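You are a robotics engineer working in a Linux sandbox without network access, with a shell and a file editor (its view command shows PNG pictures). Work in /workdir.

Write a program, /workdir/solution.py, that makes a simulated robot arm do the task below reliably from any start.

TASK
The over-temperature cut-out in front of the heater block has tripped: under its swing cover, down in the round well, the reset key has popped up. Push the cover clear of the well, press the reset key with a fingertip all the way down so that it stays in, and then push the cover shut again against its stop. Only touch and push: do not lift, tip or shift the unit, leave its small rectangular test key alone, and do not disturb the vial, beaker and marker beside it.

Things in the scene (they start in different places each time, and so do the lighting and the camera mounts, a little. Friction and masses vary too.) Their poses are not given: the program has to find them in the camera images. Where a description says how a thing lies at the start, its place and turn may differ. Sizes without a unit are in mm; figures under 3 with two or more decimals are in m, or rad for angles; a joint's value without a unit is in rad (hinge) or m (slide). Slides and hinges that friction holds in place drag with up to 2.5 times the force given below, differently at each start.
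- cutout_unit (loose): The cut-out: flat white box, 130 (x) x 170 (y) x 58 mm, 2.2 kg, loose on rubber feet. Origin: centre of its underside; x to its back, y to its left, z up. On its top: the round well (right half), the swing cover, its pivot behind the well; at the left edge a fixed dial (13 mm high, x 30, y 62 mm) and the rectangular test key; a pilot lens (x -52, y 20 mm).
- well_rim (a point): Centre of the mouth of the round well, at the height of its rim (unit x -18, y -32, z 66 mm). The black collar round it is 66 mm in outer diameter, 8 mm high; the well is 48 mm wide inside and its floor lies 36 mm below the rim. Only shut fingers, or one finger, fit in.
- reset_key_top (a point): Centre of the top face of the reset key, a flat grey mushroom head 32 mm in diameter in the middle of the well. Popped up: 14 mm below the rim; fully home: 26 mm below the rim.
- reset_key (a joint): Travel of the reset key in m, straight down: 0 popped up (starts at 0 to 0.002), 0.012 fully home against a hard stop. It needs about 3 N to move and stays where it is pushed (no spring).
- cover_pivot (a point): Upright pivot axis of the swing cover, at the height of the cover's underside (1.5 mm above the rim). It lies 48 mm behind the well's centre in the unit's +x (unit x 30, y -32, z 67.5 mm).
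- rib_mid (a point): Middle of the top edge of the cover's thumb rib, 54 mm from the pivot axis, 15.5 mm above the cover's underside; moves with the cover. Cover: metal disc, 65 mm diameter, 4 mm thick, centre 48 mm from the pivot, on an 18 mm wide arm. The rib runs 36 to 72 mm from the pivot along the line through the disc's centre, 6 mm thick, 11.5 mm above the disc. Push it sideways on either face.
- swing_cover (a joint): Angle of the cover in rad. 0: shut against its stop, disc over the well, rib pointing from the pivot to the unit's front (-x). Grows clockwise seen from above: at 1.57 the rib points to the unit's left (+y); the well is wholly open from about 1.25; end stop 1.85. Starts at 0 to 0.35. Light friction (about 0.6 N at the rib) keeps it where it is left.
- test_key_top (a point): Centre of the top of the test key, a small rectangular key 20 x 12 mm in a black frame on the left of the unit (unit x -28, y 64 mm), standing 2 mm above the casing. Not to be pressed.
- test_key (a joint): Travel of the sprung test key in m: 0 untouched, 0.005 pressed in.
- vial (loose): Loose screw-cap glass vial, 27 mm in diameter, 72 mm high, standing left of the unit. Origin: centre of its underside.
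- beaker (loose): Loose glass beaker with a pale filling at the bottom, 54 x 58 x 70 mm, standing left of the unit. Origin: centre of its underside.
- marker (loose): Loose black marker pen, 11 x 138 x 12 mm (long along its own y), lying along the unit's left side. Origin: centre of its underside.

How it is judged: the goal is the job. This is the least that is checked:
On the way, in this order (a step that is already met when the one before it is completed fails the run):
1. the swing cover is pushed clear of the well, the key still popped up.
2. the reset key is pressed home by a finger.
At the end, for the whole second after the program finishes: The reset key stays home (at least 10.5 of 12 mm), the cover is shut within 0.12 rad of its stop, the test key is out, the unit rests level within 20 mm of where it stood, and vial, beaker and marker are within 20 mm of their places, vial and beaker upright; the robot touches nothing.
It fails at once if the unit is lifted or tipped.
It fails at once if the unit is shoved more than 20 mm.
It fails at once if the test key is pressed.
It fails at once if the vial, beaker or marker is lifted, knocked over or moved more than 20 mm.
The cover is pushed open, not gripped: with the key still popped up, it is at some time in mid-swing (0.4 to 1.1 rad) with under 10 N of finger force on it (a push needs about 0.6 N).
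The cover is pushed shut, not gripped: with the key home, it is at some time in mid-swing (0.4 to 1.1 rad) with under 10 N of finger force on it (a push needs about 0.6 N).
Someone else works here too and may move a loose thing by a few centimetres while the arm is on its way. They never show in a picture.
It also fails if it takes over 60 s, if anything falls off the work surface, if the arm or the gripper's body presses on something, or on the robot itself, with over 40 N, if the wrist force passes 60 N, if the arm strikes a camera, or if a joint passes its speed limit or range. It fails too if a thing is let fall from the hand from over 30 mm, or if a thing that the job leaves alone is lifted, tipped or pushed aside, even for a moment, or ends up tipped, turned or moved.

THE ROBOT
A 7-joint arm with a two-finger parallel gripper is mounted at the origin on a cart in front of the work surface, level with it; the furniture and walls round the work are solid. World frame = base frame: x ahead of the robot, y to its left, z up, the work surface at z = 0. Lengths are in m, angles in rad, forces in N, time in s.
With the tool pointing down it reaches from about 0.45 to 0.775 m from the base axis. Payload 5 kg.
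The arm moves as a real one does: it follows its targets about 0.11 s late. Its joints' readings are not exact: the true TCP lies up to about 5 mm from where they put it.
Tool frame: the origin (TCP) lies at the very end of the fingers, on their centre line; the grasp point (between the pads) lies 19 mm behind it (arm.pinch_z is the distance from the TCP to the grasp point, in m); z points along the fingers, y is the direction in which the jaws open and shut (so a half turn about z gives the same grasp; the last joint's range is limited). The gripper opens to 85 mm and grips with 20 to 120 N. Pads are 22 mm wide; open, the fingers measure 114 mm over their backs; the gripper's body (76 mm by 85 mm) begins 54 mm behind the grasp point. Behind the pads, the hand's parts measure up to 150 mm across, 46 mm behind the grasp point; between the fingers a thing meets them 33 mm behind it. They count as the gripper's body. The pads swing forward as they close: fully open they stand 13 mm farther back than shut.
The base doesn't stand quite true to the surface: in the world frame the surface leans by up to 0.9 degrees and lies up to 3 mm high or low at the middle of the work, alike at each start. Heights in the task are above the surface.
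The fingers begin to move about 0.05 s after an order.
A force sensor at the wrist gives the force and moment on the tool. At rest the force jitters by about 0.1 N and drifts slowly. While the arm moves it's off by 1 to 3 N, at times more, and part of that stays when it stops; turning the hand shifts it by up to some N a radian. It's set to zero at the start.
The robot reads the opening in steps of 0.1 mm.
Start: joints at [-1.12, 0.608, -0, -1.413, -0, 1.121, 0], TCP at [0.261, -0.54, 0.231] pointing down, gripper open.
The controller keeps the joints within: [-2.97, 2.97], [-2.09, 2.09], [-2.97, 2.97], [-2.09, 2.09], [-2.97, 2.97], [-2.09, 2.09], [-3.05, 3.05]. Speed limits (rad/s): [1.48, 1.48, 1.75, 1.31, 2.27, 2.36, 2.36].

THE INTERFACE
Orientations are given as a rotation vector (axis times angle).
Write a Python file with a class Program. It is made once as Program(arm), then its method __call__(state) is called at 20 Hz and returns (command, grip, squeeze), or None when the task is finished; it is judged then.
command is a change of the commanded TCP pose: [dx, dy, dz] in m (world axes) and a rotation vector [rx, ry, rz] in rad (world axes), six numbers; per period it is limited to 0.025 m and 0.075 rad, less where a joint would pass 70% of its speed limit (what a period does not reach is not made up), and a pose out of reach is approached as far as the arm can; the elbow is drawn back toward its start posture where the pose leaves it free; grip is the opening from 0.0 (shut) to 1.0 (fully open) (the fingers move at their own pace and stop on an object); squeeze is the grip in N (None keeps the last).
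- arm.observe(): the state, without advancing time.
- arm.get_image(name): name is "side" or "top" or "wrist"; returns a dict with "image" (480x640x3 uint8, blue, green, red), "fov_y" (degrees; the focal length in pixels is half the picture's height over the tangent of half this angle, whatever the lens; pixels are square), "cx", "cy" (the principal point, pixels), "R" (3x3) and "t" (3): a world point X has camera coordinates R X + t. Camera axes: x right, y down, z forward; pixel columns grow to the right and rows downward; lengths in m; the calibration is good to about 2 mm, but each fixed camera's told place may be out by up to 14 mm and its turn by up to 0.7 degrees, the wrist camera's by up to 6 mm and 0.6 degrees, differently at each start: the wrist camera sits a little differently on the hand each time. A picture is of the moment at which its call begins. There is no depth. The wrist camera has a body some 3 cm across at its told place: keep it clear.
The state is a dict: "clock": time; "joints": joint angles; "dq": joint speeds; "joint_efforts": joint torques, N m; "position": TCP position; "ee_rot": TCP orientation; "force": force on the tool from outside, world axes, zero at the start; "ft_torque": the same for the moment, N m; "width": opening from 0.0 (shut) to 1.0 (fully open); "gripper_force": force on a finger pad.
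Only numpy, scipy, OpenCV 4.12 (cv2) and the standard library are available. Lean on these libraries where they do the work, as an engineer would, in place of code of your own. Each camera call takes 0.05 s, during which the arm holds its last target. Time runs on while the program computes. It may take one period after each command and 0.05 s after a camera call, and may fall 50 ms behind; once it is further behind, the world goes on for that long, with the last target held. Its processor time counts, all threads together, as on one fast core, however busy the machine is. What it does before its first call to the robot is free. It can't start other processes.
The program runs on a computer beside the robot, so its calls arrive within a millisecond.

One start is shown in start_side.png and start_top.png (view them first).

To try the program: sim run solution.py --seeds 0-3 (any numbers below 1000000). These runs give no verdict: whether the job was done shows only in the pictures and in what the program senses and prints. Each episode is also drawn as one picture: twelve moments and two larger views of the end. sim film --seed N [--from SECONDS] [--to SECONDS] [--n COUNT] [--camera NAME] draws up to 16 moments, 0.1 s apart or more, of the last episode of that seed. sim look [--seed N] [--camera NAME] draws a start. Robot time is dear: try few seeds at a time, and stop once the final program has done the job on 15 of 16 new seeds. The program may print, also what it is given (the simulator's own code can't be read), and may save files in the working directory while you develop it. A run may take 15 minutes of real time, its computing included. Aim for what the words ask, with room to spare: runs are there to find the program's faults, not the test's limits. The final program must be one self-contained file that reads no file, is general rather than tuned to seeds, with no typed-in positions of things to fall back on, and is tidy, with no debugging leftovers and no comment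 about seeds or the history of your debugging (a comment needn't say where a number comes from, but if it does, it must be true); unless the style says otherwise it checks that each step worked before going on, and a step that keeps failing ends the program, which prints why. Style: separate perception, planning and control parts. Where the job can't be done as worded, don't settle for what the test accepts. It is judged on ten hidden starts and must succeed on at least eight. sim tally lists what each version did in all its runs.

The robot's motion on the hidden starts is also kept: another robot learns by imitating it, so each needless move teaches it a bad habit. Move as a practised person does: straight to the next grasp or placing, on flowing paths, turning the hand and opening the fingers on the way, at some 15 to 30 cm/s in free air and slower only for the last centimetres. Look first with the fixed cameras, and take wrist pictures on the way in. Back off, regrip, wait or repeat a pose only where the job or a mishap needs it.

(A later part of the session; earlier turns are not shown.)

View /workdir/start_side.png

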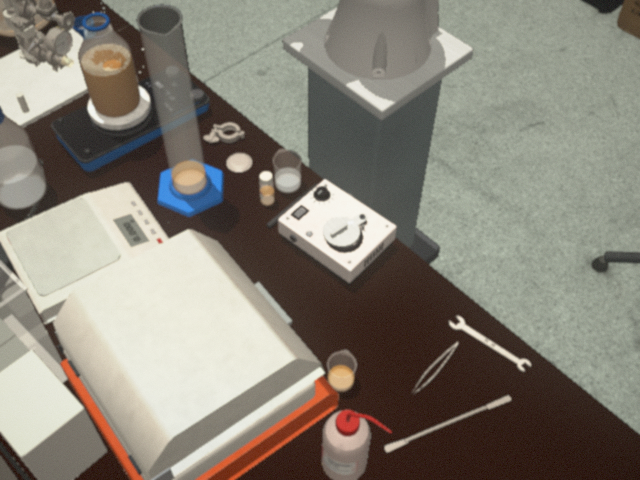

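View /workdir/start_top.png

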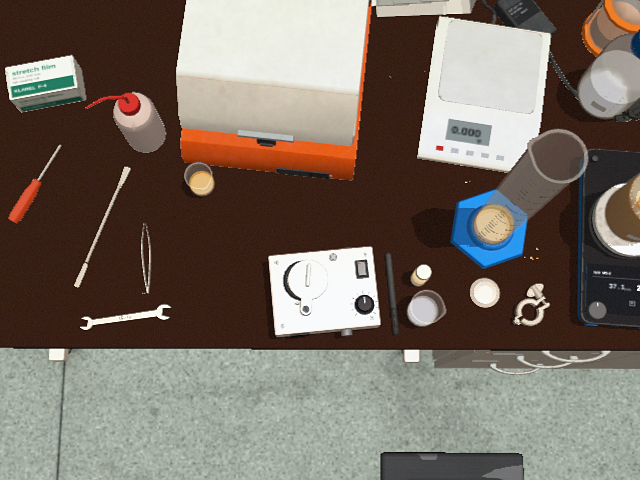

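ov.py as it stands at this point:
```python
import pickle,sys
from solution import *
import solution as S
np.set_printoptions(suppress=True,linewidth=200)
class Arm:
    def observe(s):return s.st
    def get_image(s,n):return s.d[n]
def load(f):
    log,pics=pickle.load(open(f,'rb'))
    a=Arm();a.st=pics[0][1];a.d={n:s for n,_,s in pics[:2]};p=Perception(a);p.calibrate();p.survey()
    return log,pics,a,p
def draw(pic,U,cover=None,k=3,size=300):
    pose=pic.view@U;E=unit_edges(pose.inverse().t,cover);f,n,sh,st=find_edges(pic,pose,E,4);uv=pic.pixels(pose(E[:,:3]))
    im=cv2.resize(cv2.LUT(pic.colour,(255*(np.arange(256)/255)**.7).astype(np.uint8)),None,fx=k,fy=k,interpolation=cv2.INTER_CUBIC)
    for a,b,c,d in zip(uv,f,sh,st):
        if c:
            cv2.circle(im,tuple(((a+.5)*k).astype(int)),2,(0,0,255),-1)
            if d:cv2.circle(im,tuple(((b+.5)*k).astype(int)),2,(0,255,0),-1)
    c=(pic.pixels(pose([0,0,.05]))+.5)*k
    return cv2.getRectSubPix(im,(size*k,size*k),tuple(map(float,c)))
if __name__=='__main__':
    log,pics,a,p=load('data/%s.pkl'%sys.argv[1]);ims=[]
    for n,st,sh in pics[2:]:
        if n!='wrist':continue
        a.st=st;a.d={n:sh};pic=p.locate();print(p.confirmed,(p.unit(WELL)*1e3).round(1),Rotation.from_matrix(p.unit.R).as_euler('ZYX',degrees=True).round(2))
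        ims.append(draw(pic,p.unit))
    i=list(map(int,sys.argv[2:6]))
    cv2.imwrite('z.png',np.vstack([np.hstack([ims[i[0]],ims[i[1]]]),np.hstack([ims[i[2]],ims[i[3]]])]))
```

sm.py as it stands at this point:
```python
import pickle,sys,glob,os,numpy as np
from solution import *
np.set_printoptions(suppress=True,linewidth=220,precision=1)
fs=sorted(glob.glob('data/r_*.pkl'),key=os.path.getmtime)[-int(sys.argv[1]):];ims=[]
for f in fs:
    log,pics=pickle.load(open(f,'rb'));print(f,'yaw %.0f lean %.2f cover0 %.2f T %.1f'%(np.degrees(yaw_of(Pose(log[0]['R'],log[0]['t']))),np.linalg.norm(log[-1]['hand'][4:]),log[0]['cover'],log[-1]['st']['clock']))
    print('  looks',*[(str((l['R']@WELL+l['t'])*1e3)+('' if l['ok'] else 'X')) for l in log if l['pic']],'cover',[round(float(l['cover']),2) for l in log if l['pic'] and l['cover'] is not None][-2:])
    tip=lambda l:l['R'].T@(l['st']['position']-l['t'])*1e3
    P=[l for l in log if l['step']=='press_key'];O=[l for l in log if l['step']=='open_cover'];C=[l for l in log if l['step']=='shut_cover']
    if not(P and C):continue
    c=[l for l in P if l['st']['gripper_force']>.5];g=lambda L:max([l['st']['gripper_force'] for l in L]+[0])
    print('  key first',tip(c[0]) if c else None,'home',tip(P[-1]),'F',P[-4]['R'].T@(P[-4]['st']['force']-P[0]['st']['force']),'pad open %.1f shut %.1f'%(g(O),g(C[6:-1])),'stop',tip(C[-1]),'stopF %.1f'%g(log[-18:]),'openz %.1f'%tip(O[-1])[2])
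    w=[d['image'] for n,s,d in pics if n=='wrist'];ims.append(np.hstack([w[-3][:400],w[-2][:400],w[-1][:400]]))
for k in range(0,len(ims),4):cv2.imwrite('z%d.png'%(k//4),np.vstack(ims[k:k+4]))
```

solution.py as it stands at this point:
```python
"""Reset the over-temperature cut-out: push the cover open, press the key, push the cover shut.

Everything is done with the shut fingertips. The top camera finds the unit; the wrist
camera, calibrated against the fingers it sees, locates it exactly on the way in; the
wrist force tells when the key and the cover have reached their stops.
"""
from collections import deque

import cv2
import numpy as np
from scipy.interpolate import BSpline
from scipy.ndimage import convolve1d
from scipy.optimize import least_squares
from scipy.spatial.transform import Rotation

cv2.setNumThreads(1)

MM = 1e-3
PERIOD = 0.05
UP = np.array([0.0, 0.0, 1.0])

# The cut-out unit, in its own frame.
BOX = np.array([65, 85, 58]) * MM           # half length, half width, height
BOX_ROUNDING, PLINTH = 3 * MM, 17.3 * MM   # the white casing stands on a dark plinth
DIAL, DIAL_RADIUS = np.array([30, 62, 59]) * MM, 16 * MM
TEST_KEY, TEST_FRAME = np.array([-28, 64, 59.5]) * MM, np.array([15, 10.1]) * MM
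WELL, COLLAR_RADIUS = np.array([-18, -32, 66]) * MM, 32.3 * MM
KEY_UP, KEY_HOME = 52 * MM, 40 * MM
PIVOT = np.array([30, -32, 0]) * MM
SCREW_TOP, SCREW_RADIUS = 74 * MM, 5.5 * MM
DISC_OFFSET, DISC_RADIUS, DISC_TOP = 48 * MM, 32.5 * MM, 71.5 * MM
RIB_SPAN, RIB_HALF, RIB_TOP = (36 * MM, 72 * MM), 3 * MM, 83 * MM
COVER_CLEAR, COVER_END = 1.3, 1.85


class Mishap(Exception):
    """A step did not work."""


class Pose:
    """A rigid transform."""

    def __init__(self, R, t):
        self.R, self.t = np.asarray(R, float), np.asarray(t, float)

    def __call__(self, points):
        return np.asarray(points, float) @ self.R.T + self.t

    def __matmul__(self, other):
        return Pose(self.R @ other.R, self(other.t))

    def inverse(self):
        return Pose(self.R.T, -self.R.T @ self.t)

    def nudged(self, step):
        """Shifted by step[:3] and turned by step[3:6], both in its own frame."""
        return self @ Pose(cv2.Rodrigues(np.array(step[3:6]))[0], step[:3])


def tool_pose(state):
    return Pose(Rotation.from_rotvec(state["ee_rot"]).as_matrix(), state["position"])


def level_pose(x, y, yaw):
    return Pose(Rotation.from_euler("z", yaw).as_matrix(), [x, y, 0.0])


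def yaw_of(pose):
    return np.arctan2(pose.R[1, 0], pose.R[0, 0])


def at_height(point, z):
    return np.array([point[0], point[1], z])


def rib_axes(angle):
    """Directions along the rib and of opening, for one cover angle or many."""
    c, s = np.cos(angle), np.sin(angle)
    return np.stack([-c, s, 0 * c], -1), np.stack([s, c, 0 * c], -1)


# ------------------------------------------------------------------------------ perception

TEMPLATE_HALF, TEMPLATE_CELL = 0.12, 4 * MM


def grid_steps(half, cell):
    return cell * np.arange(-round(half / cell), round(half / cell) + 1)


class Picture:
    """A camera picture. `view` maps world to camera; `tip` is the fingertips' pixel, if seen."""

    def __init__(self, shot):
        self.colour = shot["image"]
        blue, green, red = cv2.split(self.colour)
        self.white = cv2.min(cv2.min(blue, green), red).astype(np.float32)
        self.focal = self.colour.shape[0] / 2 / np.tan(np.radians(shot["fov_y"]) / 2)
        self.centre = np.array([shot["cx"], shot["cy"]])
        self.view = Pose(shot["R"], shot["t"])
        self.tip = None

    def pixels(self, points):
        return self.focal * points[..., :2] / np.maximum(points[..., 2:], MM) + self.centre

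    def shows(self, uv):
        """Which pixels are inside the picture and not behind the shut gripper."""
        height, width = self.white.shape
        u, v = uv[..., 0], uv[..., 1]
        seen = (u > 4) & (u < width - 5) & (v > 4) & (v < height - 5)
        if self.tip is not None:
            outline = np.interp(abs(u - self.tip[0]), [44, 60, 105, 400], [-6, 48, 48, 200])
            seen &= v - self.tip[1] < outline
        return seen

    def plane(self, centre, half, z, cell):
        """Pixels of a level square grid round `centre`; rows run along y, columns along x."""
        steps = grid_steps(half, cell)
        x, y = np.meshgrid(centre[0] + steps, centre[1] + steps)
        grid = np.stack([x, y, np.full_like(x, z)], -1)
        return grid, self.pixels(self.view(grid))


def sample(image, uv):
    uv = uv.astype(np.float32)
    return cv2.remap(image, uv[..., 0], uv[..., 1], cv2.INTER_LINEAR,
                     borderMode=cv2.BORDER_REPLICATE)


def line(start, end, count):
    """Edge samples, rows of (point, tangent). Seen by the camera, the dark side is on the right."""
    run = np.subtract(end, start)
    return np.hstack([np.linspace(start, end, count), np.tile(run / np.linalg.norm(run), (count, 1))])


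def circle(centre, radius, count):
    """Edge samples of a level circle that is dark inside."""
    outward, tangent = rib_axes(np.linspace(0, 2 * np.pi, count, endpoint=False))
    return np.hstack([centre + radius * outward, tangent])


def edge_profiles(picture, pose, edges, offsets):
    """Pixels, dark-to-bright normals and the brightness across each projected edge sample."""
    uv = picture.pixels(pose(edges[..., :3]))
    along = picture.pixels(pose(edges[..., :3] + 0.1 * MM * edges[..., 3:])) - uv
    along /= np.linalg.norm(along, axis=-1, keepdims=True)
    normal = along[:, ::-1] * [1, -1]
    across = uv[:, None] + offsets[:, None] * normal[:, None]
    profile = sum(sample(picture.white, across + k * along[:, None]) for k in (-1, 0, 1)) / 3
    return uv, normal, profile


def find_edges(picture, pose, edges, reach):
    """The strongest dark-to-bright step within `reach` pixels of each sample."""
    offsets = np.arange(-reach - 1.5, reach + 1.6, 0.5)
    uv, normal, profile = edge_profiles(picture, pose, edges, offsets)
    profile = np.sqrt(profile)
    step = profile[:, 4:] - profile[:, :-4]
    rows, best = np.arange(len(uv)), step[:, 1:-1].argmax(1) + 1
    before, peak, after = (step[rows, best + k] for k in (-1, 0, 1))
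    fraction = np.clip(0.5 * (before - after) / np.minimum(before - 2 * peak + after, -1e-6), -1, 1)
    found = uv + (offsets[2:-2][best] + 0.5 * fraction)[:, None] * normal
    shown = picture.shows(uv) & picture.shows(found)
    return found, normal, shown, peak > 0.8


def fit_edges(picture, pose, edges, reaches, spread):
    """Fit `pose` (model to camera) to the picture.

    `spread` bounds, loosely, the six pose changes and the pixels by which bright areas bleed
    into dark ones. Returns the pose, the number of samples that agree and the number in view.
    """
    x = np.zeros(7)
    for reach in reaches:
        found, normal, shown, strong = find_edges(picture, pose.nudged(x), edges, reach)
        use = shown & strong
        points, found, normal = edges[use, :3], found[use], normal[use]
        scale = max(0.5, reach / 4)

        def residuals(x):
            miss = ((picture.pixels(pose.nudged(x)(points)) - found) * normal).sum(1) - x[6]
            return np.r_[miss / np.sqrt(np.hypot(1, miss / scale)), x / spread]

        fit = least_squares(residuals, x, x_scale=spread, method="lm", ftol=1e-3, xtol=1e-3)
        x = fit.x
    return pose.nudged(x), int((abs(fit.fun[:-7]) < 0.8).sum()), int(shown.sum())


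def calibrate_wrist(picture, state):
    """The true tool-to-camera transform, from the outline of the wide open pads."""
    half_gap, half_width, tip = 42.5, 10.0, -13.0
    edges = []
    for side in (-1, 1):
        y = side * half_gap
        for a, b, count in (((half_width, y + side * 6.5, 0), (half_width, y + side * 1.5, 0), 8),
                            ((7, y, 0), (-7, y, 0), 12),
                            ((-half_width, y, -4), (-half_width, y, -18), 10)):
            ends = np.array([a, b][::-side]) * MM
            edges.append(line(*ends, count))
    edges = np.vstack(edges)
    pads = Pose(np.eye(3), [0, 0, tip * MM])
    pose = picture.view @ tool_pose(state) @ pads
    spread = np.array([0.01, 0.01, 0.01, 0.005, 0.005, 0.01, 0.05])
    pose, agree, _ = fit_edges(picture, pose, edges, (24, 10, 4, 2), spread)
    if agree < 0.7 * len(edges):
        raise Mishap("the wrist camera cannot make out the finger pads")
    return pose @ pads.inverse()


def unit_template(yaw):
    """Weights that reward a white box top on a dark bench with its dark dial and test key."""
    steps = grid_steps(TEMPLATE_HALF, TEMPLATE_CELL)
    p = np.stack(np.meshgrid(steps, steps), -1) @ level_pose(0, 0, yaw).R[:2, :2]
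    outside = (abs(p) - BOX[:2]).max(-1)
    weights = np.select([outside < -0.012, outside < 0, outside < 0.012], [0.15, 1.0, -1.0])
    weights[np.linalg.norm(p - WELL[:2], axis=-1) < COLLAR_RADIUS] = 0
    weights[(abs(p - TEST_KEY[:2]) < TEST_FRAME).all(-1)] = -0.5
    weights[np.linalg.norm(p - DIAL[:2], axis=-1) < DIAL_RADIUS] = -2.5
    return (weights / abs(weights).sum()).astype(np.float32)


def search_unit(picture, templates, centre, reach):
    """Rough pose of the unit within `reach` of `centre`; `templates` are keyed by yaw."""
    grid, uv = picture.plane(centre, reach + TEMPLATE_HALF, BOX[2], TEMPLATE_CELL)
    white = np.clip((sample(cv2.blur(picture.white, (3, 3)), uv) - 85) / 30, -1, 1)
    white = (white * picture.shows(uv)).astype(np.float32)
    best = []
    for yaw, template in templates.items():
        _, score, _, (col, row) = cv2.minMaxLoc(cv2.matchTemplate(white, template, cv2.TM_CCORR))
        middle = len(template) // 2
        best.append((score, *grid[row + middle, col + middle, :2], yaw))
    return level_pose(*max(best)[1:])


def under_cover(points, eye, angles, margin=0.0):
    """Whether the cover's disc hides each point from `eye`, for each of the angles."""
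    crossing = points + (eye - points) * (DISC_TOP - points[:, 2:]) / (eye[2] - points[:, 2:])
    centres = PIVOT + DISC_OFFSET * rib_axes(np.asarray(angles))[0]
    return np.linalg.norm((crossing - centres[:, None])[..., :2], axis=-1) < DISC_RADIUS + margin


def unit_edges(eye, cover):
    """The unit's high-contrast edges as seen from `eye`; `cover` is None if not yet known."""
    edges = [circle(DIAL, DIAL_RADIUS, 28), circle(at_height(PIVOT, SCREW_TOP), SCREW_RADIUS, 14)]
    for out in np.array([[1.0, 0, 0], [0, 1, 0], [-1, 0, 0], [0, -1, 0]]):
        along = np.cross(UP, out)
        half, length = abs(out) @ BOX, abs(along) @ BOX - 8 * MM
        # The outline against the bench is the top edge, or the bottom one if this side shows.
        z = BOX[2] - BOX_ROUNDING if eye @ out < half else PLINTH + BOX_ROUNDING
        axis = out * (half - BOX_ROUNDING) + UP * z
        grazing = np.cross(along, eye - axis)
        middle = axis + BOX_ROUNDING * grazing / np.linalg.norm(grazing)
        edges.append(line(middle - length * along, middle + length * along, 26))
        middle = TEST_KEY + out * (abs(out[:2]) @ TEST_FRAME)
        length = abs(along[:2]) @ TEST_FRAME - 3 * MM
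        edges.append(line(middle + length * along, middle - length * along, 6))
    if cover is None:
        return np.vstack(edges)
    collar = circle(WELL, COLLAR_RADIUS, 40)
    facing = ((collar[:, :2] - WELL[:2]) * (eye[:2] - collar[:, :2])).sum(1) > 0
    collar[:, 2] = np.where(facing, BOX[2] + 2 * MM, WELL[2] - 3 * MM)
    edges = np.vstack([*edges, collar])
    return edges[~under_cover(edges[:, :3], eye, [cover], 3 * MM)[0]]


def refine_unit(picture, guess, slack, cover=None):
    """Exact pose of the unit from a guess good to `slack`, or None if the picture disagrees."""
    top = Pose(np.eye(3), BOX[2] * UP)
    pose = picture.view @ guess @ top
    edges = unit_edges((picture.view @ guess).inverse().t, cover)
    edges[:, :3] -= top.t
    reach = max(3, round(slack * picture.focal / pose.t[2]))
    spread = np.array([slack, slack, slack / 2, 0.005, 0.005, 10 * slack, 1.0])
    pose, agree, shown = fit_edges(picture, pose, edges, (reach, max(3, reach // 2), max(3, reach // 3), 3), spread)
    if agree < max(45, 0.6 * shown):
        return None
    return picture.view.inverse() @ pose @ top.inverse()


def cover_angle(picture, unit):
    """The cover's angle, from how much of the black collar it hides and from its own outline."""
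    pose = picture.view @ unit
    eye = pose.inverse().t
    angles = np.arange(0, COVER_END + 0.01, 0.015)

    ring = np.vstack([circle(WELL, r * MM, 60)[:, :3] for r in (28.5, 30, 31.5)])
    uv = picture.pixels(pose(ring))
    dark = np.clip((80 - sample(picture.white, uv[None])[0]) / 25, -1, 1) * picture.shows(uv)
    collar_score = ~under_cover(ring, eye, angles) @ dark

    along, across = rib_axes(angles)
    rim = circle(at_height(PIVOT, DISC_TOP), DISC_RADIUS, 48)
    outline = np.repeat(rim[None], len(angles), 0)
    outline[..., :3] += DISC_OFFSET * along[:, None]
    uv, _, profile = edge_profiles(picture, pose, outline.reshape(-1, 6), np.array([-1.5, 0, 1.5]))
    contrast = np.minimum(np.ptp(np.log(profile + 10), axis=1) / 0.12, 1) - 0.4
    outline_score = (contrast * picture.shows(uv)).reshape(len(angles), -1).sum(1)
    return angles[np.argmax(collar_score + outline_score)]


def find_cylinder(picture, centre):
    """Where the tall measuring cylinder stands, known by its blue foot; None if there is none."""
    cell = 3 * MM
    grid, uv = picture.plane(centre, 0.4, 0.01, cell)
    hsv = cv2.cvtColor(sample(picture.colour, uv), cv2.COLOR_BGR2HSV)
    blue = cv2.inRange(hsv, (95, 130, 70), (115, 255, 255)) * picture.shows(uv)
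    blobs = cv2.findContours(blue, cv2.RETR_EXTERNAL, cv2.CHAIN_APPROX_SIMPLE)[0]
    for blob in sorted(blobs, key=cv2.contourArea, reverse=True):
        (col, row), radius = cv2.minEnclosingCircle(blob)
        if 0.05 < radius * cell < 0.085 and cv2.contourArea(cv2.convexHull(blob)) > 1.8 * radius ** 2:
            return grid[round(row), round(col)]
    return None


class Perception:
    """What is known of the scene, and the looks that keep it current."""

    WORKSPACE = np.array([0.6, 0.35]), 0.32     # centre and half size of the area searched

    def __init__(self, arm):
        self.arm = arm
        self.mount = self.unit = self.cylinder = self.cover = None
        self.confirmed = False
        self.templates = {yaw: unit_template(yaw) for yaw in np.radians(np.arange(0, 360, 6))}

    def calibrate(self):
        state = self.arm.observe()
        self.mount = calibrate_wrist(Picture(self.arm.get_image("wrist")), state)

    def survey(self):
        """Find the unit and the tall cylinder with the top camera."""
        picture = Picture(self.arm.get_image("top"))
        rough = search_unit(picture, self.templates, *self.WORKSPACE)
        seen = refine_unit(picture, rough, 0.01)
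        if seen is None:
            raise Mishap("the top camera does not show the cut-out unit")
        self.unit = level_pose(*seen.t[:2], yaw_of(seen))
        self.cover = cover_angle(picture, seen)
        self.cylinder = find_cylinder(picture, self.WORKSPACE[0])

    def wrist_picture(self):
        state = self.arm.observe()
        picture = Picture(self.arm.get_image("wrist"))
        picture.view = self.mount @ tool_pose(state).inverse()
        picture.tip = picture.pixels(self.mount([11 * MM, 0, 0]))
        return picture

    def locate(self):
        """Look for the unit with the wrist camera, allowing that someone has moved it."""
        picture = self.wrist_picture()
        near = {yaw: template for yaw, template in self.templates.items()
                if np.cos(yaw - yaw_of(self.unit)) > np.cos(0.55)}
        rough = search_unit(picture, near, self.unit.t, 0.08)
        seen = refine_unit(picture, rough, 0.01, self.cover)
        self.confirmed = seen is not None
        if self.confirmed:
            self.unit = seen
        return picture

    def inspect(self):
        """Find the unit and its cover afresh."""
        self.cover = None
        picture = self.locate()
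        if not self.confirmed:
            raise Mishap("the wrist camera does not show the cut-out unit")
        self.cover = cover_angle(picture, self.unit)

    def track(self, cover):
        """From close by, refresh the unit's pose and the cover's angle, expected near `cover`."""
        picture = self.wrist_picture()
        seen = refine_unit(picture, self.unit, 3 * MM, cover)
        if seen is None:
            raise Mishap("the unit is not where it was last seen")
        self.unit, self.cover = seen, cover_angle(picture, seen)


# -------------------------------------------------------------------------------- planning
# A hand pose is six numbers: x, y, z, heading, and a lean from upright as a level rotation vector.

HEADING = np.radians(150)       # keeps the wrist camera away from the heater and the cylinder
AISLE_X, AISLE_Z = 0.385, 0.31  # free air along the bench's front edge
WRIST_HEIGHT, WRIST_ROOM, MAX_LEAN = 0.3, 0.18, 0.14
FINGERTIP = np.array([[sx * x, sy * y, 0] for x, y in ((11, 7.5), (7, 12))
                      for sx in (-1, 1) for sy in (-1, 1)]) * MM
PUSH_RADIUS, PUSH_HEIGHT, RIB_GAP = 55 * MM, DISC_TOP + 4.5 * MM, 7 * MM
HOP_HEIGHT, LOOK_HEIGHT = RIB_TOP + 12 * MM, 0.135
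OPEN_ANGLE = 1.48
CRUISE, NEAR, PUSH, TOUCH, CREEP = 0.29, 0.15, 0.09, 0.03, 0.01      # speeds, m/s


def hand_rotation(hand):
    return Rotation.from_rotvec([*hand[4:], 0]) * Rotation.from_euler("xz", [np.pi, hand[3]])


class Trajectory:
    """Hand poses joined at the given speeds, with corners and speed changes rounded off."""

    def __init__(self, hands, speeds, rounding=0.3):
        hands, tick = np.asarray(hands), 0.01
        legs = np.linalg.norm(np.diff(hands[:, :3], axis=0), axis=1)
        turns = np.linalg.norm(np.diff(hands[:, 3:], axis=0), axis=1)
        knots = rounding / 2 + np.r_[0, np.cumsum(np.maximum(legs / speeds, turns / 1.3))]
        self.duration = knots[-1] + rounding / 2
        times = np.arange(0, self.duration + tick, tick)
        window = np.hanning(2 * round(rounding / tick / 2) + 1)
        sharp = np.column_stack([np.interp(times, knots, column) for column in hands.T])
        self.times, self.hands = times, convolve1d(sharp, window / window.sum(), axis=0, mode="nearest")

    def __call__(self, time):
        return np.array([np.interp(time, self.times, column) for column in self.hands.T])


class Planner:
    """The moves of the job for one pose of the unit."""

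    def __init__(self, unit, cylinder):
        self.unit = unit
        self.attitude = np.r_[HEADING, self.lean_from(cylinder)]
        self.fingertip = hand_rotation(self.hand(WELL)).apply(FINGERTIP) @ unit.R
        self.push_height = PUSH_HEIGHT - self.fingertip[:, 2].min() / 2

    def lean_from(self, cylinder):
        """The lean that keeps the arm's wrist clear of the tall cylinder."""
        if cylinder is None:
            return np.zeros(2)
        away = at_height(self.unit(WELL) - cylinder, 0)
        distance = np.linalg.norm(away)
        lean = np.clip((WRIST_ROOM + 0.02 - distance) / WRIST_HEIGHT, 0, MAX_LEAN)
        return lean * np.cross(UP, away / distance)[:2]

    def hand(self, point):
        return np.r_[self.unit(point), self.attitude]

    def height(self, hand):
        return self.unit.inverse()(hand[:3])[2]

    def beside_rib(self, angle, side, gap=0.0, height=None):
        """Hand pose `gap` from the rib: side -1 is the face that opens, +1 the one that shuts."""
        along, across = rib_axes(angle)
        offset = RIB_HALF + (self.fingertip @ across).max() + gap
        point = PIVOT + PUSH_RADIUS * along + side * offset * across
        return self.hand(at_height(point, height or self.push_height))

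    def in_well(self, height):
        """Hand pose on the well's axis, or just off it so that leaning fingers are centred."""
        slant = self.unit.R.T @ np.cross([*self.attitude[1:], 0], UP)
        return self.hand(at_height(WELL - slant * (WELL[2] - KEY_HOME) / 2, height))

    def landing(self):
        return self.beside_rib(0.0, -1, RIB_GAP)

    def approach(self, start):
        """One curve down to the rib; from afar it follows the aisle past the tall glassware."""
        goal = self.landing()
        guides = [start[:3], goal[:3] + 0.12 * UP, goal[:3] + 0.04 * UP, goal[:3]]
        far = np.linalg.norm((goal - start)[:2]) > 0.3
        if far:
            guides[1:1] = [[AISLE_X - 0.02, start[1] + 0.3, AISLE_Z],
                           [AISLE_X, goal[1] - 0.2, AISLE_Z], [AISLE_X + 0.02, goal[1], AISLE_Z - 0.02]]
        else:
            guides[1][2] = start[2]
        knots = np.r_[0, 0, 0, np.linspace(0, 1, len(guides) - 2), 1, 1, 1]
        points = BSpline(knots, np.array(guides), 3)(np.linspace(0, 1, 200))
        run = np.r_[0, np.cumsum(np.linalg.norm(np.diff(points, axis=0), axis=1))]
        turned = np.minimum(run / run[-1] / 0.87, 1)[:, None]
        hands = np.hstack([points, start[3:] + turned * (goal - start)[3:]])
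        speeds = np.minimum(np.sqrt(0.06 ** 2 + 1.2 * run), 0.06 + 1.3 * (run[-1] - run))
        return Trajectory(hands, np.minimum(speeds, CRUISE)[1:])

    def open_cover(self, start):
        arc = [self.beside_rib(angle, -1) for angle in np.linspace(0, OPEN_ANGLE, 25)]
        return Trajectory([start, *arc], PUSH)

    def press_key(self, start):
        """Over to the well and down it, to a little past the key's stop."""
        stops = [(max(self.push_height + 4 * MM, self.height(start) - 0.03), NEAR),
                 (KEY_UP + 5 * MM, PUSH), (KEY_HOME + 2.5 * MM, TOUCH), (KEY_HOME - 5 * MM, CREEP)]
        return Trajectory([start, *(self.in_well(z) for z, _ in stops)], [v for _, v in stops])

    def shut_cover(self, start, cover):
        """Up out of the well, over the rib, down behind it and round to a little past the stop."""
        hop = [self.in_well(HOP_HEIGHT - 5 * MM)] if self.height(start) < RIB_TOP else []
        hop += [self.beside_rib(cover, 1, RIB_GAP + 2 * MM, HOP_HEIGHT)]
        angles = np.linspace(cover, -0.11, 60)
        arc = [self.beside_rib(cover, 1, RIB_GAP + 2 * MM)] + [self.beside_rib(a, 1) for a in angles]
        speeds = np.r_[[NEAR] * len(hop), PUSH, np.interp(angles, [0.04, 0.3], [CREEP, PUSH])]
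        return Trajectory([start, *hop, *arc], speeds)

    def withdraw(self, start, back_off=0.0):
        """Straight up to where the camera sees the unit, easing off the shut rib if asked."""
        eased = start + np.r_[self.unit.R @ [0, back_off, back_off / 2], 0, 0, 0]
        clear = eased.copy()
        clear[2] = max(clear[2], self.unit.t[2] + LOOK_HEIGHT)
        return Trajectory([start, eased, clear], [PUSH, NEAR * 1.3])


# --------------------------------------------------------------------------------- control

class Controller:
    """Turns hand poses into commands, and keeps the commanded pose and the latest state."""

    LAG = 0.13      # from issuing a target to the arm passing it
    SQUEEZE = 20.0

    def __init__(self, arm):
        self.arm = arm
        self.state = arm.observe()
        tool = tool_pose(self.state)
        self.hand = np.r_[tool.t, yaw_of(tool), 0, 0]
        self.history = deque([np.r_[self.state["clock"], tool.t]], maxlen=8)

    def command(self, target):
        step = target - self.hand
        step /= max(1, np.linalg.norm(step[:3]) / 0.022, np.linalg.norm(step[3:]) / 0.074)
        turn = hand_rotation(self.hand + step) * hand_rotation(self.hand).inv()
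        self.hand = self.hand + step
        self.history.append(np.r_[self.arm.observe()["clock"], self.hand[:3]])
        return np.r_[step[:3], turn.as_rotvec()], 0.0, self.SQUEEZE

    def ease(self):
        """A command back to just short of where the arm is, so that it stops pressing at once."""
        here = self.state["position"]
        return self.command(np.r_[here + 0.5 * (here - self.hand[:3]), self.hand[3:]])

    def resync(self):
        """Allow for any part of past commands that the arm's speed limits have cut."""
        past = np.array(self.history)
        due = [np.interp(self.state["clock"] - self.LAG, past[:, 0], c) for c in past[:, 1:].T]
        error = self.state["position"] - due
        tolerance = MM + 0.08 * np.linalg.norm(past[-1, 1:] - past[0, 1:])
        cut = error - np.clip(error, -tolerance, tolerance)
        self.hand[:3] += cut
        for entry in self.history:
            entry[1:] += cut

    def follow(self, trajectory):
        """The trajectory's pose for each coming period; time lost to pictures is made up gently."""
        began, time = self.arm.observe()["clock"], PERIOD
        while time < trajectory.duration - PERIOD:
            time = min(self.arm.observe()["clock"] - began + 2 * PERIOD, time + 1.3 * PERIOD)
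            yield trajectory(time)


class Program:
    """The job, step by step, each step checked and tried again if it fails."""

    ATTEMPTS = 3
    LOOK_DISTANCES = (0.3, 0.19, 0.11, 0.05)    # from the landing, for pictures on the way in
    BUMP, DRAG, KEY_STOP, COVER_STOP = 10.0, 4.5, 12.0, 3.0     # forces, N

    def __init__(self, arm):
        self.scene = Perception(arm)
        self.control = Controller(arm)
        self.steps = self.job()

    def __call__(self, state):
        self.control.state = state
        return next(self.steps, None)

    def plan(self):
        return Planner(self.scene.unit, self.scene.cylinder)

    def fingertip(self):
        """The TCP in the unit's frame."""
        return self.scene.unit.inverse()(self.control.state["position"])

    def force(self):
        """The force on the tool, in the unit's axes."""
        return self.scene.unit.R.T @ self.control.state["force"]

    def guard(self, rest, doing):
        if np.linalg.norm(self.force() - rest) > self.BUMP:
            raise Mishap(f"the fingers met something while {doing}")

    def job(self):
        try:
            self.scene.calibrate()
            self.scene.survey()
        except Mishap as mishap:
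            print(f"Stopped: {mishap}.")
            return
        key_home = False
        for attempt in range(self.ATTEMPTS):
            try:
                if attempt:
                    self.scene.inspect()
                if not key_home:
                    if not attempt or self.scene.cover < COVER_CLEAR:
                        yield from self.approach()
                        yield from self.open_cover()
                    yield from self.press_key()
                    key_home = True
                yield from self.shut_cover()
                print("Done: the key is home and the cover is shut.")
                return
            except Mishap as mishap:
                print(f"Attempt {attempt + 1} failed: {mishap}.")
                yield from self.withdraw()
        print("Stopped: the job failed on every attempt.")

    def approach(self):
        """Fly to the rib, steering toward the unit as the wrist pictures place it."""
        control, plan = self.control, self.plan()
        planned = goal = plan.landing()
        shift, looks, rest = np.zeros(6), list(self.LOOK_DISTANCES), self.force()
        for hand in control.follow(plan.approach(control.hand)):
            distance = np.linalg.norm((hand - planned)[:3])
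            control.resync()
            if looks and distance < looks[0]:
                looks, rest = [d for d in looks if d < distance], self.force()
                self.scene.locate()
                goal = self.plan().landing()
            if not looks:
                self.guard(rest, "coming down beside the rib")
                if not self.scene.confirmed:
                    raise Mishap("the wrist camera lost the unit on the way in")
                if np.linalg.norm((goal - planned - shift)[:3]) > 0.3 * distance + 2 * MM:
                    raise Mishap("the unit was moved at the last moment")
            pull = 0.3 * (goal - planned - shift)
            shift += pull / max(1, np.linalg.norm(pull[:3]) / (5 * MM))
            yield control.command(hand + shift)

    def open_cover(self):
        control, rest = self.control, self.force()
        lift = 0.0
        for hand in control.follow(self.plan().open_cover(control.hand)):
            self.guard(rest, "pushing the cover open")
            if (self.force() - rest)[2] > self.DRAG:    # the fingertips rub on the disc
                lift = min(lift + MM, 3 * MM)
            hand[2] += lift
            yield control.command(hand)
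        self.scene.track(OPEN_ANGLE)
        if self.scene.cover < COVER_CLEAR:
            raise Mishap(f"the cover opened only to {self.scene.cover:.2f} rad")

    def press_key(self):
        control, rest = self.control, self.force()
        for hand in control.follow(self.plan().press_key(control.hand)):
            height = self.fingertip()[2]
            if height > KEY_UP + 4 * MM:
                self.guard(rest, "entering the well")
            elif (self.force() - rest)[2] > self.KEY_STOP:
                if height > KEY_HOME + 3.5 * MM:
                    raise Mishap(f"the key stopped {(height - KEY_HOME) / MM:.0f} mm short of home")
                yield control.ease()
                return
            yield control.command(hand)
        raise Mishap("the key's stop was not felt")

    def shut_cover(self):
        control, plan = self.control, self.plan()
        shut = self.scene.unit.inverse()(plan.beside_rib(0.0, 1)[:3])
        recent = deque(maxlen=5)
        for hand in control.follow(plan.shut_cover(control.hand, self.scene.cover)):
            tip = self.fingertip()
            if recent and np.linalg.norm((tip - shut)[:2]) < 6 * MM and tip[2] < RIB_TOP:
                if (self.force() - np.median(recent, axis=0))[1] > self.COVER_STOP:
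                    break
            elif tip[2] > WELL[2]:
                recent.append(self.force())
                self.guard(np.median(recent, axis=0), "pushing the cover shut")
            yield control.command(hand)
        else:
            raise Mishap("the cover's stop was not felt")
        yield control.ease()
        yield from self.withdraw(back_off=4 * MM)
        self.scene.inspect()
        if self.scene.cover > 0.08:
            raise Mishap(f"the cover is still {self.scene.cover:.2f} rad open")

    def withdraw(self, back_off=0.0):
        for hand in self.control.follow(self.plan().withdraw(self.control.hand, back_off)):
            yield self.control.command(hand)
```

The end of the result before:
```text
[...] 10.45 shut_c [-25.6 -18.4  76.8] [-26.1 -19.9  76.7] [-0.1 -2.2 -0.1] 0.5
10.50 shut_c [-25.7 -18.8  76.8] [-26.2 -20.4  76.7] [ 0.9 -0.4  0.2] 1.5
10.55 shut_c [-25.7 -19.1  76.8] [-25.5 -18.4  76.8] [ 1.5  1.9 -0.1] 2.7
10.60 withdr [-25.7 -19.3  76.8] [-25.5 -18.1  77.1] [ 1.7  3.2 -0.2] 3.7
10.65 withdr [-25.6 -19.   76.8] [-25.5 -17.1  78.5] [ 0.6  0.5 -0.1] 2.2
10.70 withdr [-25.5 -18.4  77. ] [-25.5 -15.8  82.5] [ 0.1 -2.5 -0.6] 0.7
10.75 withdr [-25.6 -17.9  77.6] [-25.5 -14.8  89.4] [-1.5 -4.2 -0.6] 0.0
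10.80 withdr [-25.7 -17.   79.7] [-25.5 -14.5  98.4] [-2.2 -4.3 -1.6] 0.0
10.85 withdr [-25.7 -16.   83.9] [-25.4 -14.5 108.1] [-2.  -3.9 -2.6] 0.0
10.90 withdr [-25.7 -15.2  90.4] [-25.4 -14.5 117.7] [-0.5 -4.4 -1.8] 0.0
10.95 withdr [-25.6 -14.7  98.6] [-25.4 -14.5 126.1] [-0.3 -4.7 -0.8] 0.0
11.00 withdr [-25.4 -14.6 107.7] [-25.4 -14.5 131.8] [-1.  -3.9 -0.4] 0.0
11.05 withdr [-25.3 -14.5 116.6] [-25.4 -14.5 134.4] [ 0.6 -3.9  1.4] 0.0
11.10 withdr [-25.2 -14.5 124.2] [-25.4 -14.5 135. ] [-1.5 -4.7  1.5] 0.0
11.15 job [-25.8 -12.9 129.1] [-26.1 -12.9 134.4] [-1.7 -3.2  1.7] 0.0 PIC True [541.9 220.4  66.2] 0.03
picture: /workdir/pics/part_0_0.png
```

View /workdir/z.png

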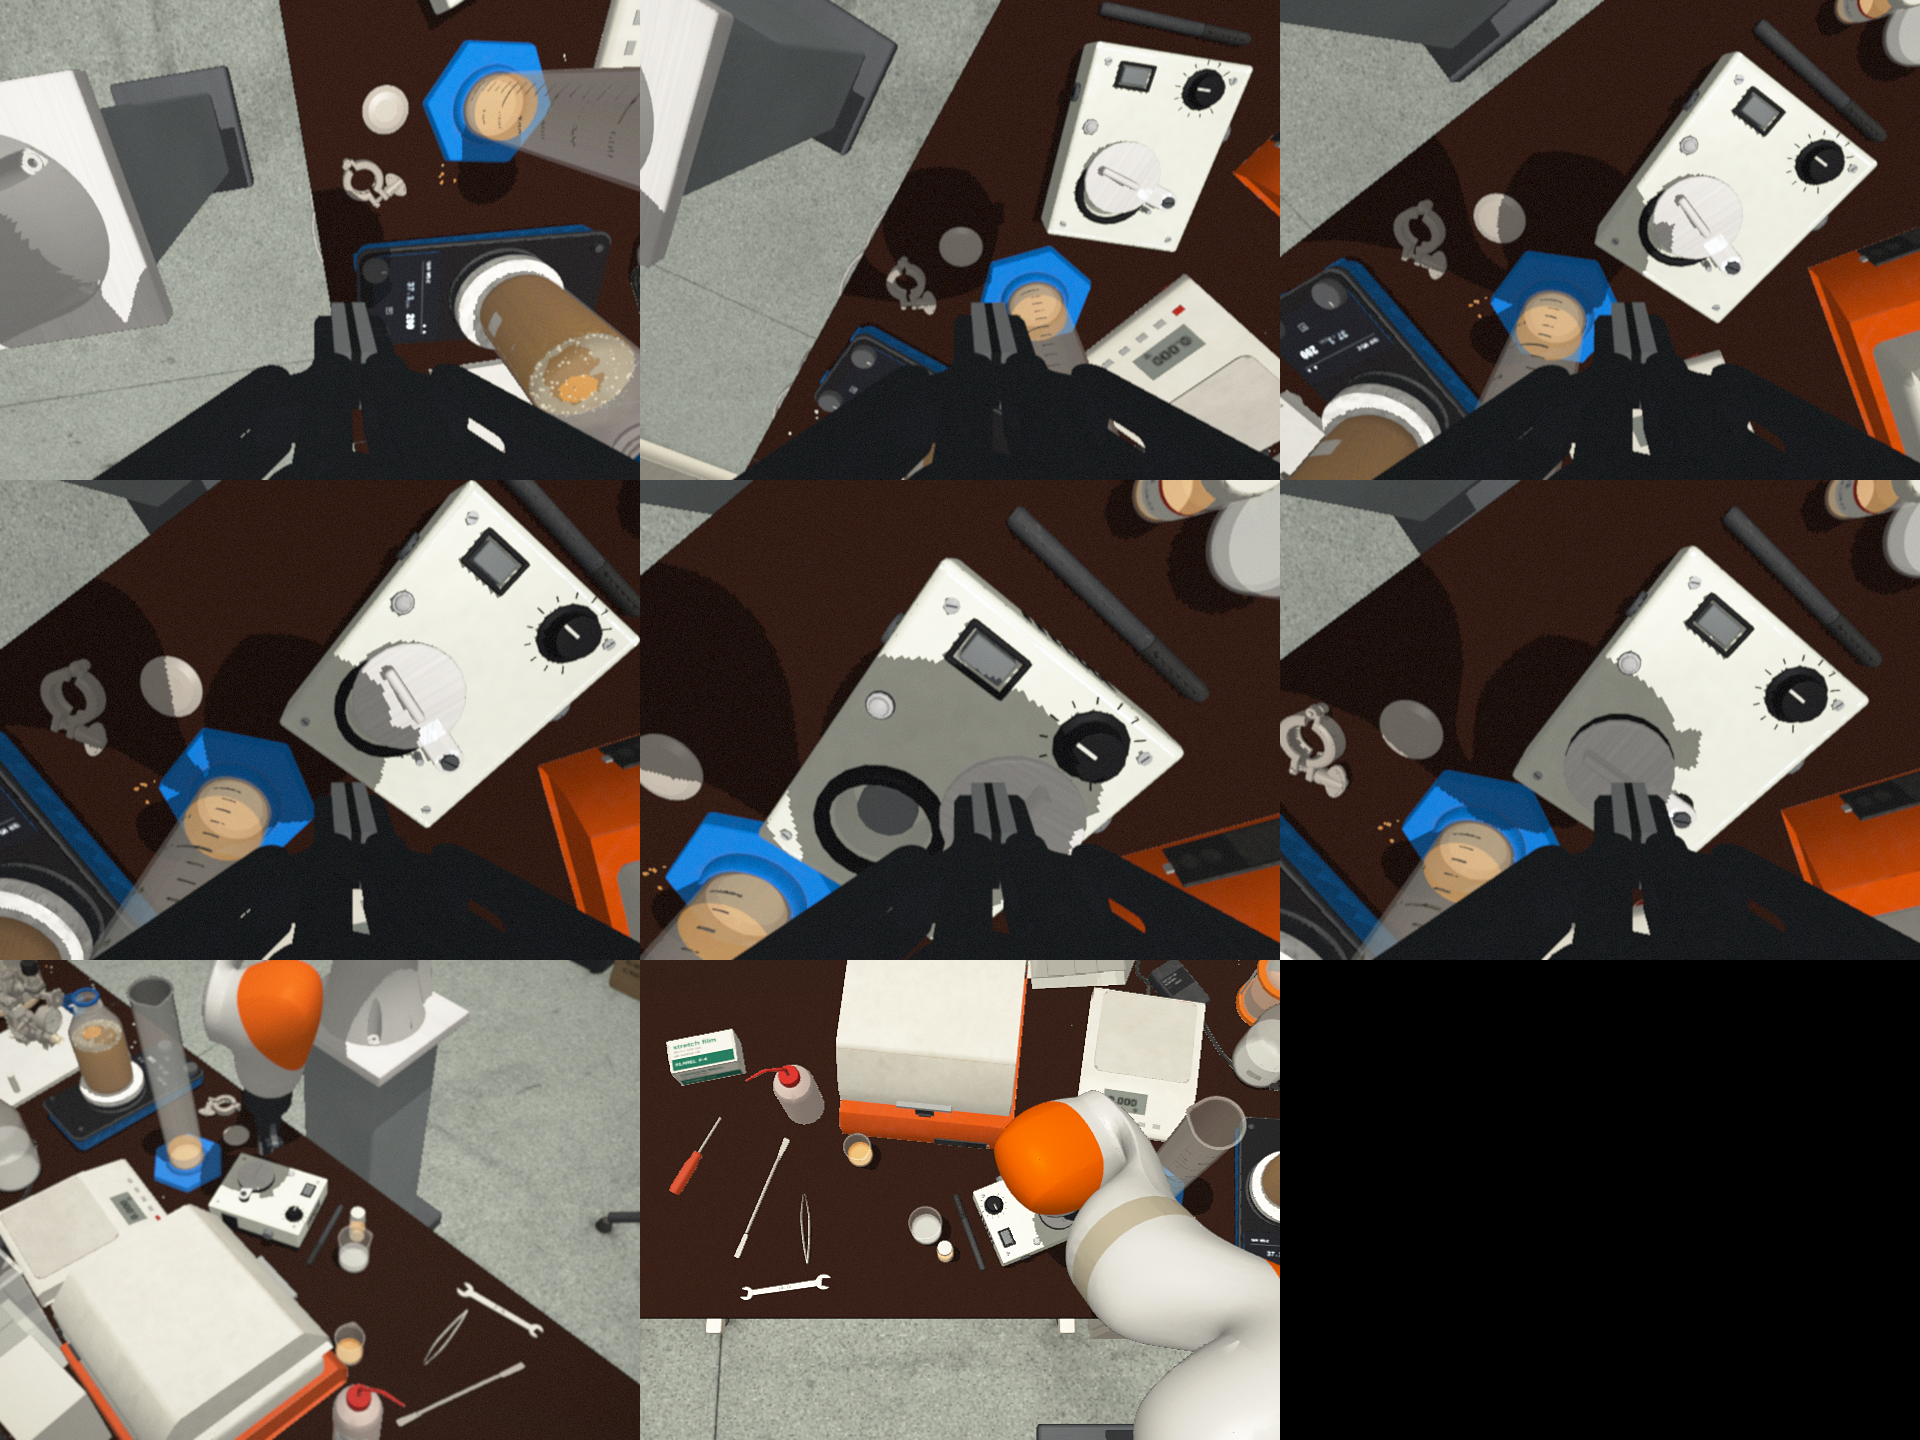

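```bash
cd /workdir; python3 - <<'E'
s=open('solution.py').read()
def R(a,b):
    global s
    assert s.count(a)==1,a
    s=s.replace(a,b)
R('''    white = np.clip((sample(cv2.blur(picture.white, (3, 3)), uv) - 85) / 30, -1, 1)
    white = (white * picture.shows(uv)).astype(np.float32)
''','''    shown = picture.shows(uv)
    tone = (45 * np.log(sample(cv2.blur(picture.white, (3, 3)), uv) + 10)).astype(np.uint8)
    split = cv2.threshold(np.r_[tone[shown], tone[0]], 0, 1, cv2.THRESH_OTSU)[0]
    white = (np.clip((tone - split) / 15, -1, 1) * shown).astype(np.float32)
''')
R('''    ring = np.vstack([circle(WELL, r * MM, 60)[:, :3] for r in (28.5, 30, 31.5)])
    uv = picture.pixels(pose(ring))
    dark = np.clip((80 - sample(picture.white, uv[None])[0]) / 25, -1, 1) * picture.shows(uv)
    collar_score = ~under_cover(ring, eye, angles) @ dark
''','''    def look_at(points):
        uv = picture.pixels(pose(points))
        return sample(picture.white, uv[None])[0], picture.shows(uv)

    casing, shown = look_at(circle(at_height(WELL, BOX[2]), 42 * MM, 60)[:, :3])
    split = min(0.55 * np.percentile(np.r_[casing[shown], 255], 20), 90)
    ring = np.vstack([circle(WELL, r * MM, 60)[:, :3] for r in (28.5, 30, 31.5)])
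    tone, shown = look_at(ring)
    dark = np.clip(3 * (1 - tone / max(split, 1)), -1, 1) * shown
    collar_score = ~under_cover(ring, eye, angles) @ dark
''')
R("(0.3, 0.19, 0.11, 0.05) ","(0.24, 0.16, 0.1, 0.05)  ")
R("((11, 7.5), (7, 12))","((11, 7), (6, 12))")
open('solution.py','w').write(s)
E
cat > rob.py <<'E'
# replay saved pictures: exposure changes and displaced priors
from ov import *
import glob,os,time
rng=np.random.default_rng(0);bad=n=0;tt=[]
def mod(sh,g,add): return dict(sh,image=np.clip(sh['image']*g+add,0,255).astype(np.uint8))
for f in sorted(glob.glob('data/r_*.pkl'),key=os.path.getmtime)[-int(sys.argv[1]):]:
    log,pics,a,p=load(f);U0=p.unit;c0=p.cover;cy=p.cylinder
    w=[x for x in pics if x[0]=='wrist'][1:];L=[l for l in log if l['pic']][1:]
    for g,add in ((.6,0),(1.3,0),(.9,30)):
        a.d={'top':mod(pics[1][2],g,add)}
        try:
            p.survey()
            if np.linalg.norm(p.unit.t-U0.t)>.004 or abs(p.cover-c0)>.08 or p.cylinder is None or np.linalg.norm(p.cylinder-cy)>.015:print(f,'top',g,p.unit.t-U0.t,p.cover,c0,p.cylinder)
        except Mishap as e:print(f,g,e)
        for k,((_,st,sh),l) in enumerate(zip(w,L)):
            if not l['ok']:continue
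            U=Pose(l['R'],l['t']);a.st=st;a.d={'wrist':mod(sh,g,add)};n+=1
            try:
                if l['step']=='press_key': p.unit=U.nudged(np.r_[rng.normal(0,.001,3),0,0,0]);p.track(OPEN_ANGLE)
                else:
                    p.unit=U.nudged(np.r_[rng.uniform(-.04,.04,2),0,0,0,rng.uniform(-.3,.3)]);p.cover=l['cover']
                    t=time.process_time();p.locate() if l['step']=='approach' else p.inspect();tt.append(time.process_time()-t)
            except Mishap as e: p.confirmed=False
            e=(p.unit(WELL)-U(WELL))*1e3
            if not p.confirmed or np.linalg.norm(e)>1.5 or abs(p.cover-l['cover'])>.05: bad+=1;print(f,k,l['step'],g,p.confirmed,e.round(1),p.cover,l['cover'])
            p.confirmed=True
print(n,bad,np.percentile(tt,[50,90,100]))
E
python3 rob.py 4;cat solution.py dbg_tail.py > dbg.py; sim run dbg.py --seeds 4-9 | grep -v drawn; python3 sm.py 6
```

```text
data/r_5457_3281.pkl 3 approach 1.3 False [-28.3   9.4  -0. ] 0.03 0.03
data/r_5018_4186.pkl 1 approach 0.9 True [ 4.6  0.3 -9.6] 0.3 0.3
66 2 [0.06911344 0.07754005 0.08498558]
seed 4: ran (12.55 s)
  peaks (forces smoothed over 0.04 s; joint_speed as a share of its limit): {'wrist_N': 26.82, 'joint_speed': 0.62}
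  printed:
    Done: the key is home and the cover is shut.
    file r_4961_3168
seed 5: ran (13.8 s)
  peaks (forces smoothed over 0.04 s; joint_speed as a share of its limit): {'wrist_N': 21.89, 'joint_speed': 0.68}
  printed:
    Done: the key is home and the cover is shut.
    file r_4986_4293
seed 6: ran (12.65 s)
  peaks (forces smoothed over 0.04 s; joint_speed as a share of its limit): {'wrist_N': 28.31, 'joint_speed': 0.6}
  printed:
    Done: the key is home and the cover is shut.
    file r_5242_3429
seed 7: ran (13.75 s)
  peaks (forces smoothed over 0.04 s; joint_speed as a share of its limit): {'wrist_N': 16.48, 'joint_speed': 0.68}
  printed:
    Done: the key is home and the cover is shut.
    file r_4884_4748
seed 8: ran (12.7 s)
  peaks (forces smoothed over 0.04 s; joint_speed as a share of its limit): {'wrist_N': 33.53, 'joint_speed': 0.62}
  printed:
    Done: the key is home and the cover is shut.
    file r_5099_3689
seed 9: ran (12.55 s)
  peaks (forces smoothed over 0.04 s; joint_speed as a share of its limit): {'wrist_N': 22.78, 'joint_speed': 0.55}
  printed:
    Done: the key is home and the cover is shut.
    file r_5144_3189
6 run
data/r_5242_3429.pkl yaw 14 lean 0.00 cover0 0.01 T 11.2
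  looks [514.8 307.4  66. ]X [515.8 314.1  67. ] [515.  315.1  66.8] [514.6 315.5  66.3] [514.2 315.5  66.1] [513.5 315.7  66. ] [514.4 314.9  66.6] cover [1.44, 0.01]
  key first [-18.  -32.   52.9] home [-18.  -32.   41.2] F [-2.5  0.2  5.1] pad open 0.6 shut 1.6 stop [-25.2 -17.6  76.1] stopF 2.6 openz 76.0
data/r_4986_4293.pkl yaw 172 lean 0.00 cover0 0.12 T 12.3
  looks [521.  458.4  66. ]X [520.6 465.6  67.2] [520.  465.8  66. ] [519.8 465.8  65.7] [519.5 465.6  65.8] [519.5 464.5  66.9] [520.3 464.8  66.4] cover [1.48, 0.0]
  key first [-15.9 -29.5  51. ] home [-15.9 -29.5  41. ] F [2.3 1.8 4.1] pad open 0.4 shut 1.4 stop [-24.1 -17.6  77.4] stopF 2.1 openz 77.4
data/r_4961_3168.pkl yaw 37 lean 0.00 cover0 0.30 T 11.1
  looks [501.3 280.5  66. ]X [513.1 281.1  66.3] [512.4 281.8  66.1] [511.8 282.   65.7] [511.4 281.9  65.6] [510.6 281.6  66. ] [511.6 281.1  66.3] cover [1.44, 0.03]
  key first [ 8.1 20.2 75.7] home [-18.  -31.9  41.2] F [-1.1  1.6  4.9] pad open 0.8 shut 0.9 stop [-25.3 -17.9  76.1] stopF 2.8 openz 76.0
data/r_4884_4748.pkl yaw -166 lean 0.00 cover0 0.27 T 12.3
  looks [498.2 510.2  66. ]X [496.5 514.5  67.6] [496.  515.1  66.4] [495.2 515.5  66.8] [494.6 515.3  66.5] [494.5 514.2  67.1] [495.4 514.6  66.8] cover [1.48, 0.0]
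  key first [ 9.8 21.1 77. ] home [-15.  -30.2  41.3] F [1.8 1.5 3.3] pad open 0.7 shut 2.3 stop [-22.5 -17.5  77.3] stopF 4.5 openz 77.4
data/r_5099_3689.pkl yaw 36 lean 0.00 cover0 0.04 T 11.2
  looks [514.1 332.4  66. ]X [513.7 345.6  68.1] [513.7 346.1  66.6] [512.9 345.2  65.6] [512.1 344.7  65.4] [511.2 344.2  65.4] [512.2 344.   66.8] cover [1.45, 0.03]
  key first [ 8.1 20.4 75.8] home [-18.  -32.   41.9] F [-1.5  1.2  3.6] pad open 0.7 shut 0.8 stop [-25.3 -17.7  76.1] stopF 2.8 openz 76.0
data/r_5144_3189.pkl yaw 9 lean 0.00 cover0 0.10 T 11.1
  looks [501.8 284.4  66. ]X [490.1 286.9  67.6] [489.1 286.8  66.3] [488.2 285.2  65.7] [487.8 284.6  65.8] [487.8 284.1  65.8] [488.1 283.8  67. ] cover [1.44, 0.01]
  key first [ 7.6 20.8 76. ] home [-18.1 -32.   41.6] F [-0.9 -1.   4.2] pad open 0.7 shut 3.6 stop [-25.3 -17.9  76.2] stopF 3.2 openz 76.0
```

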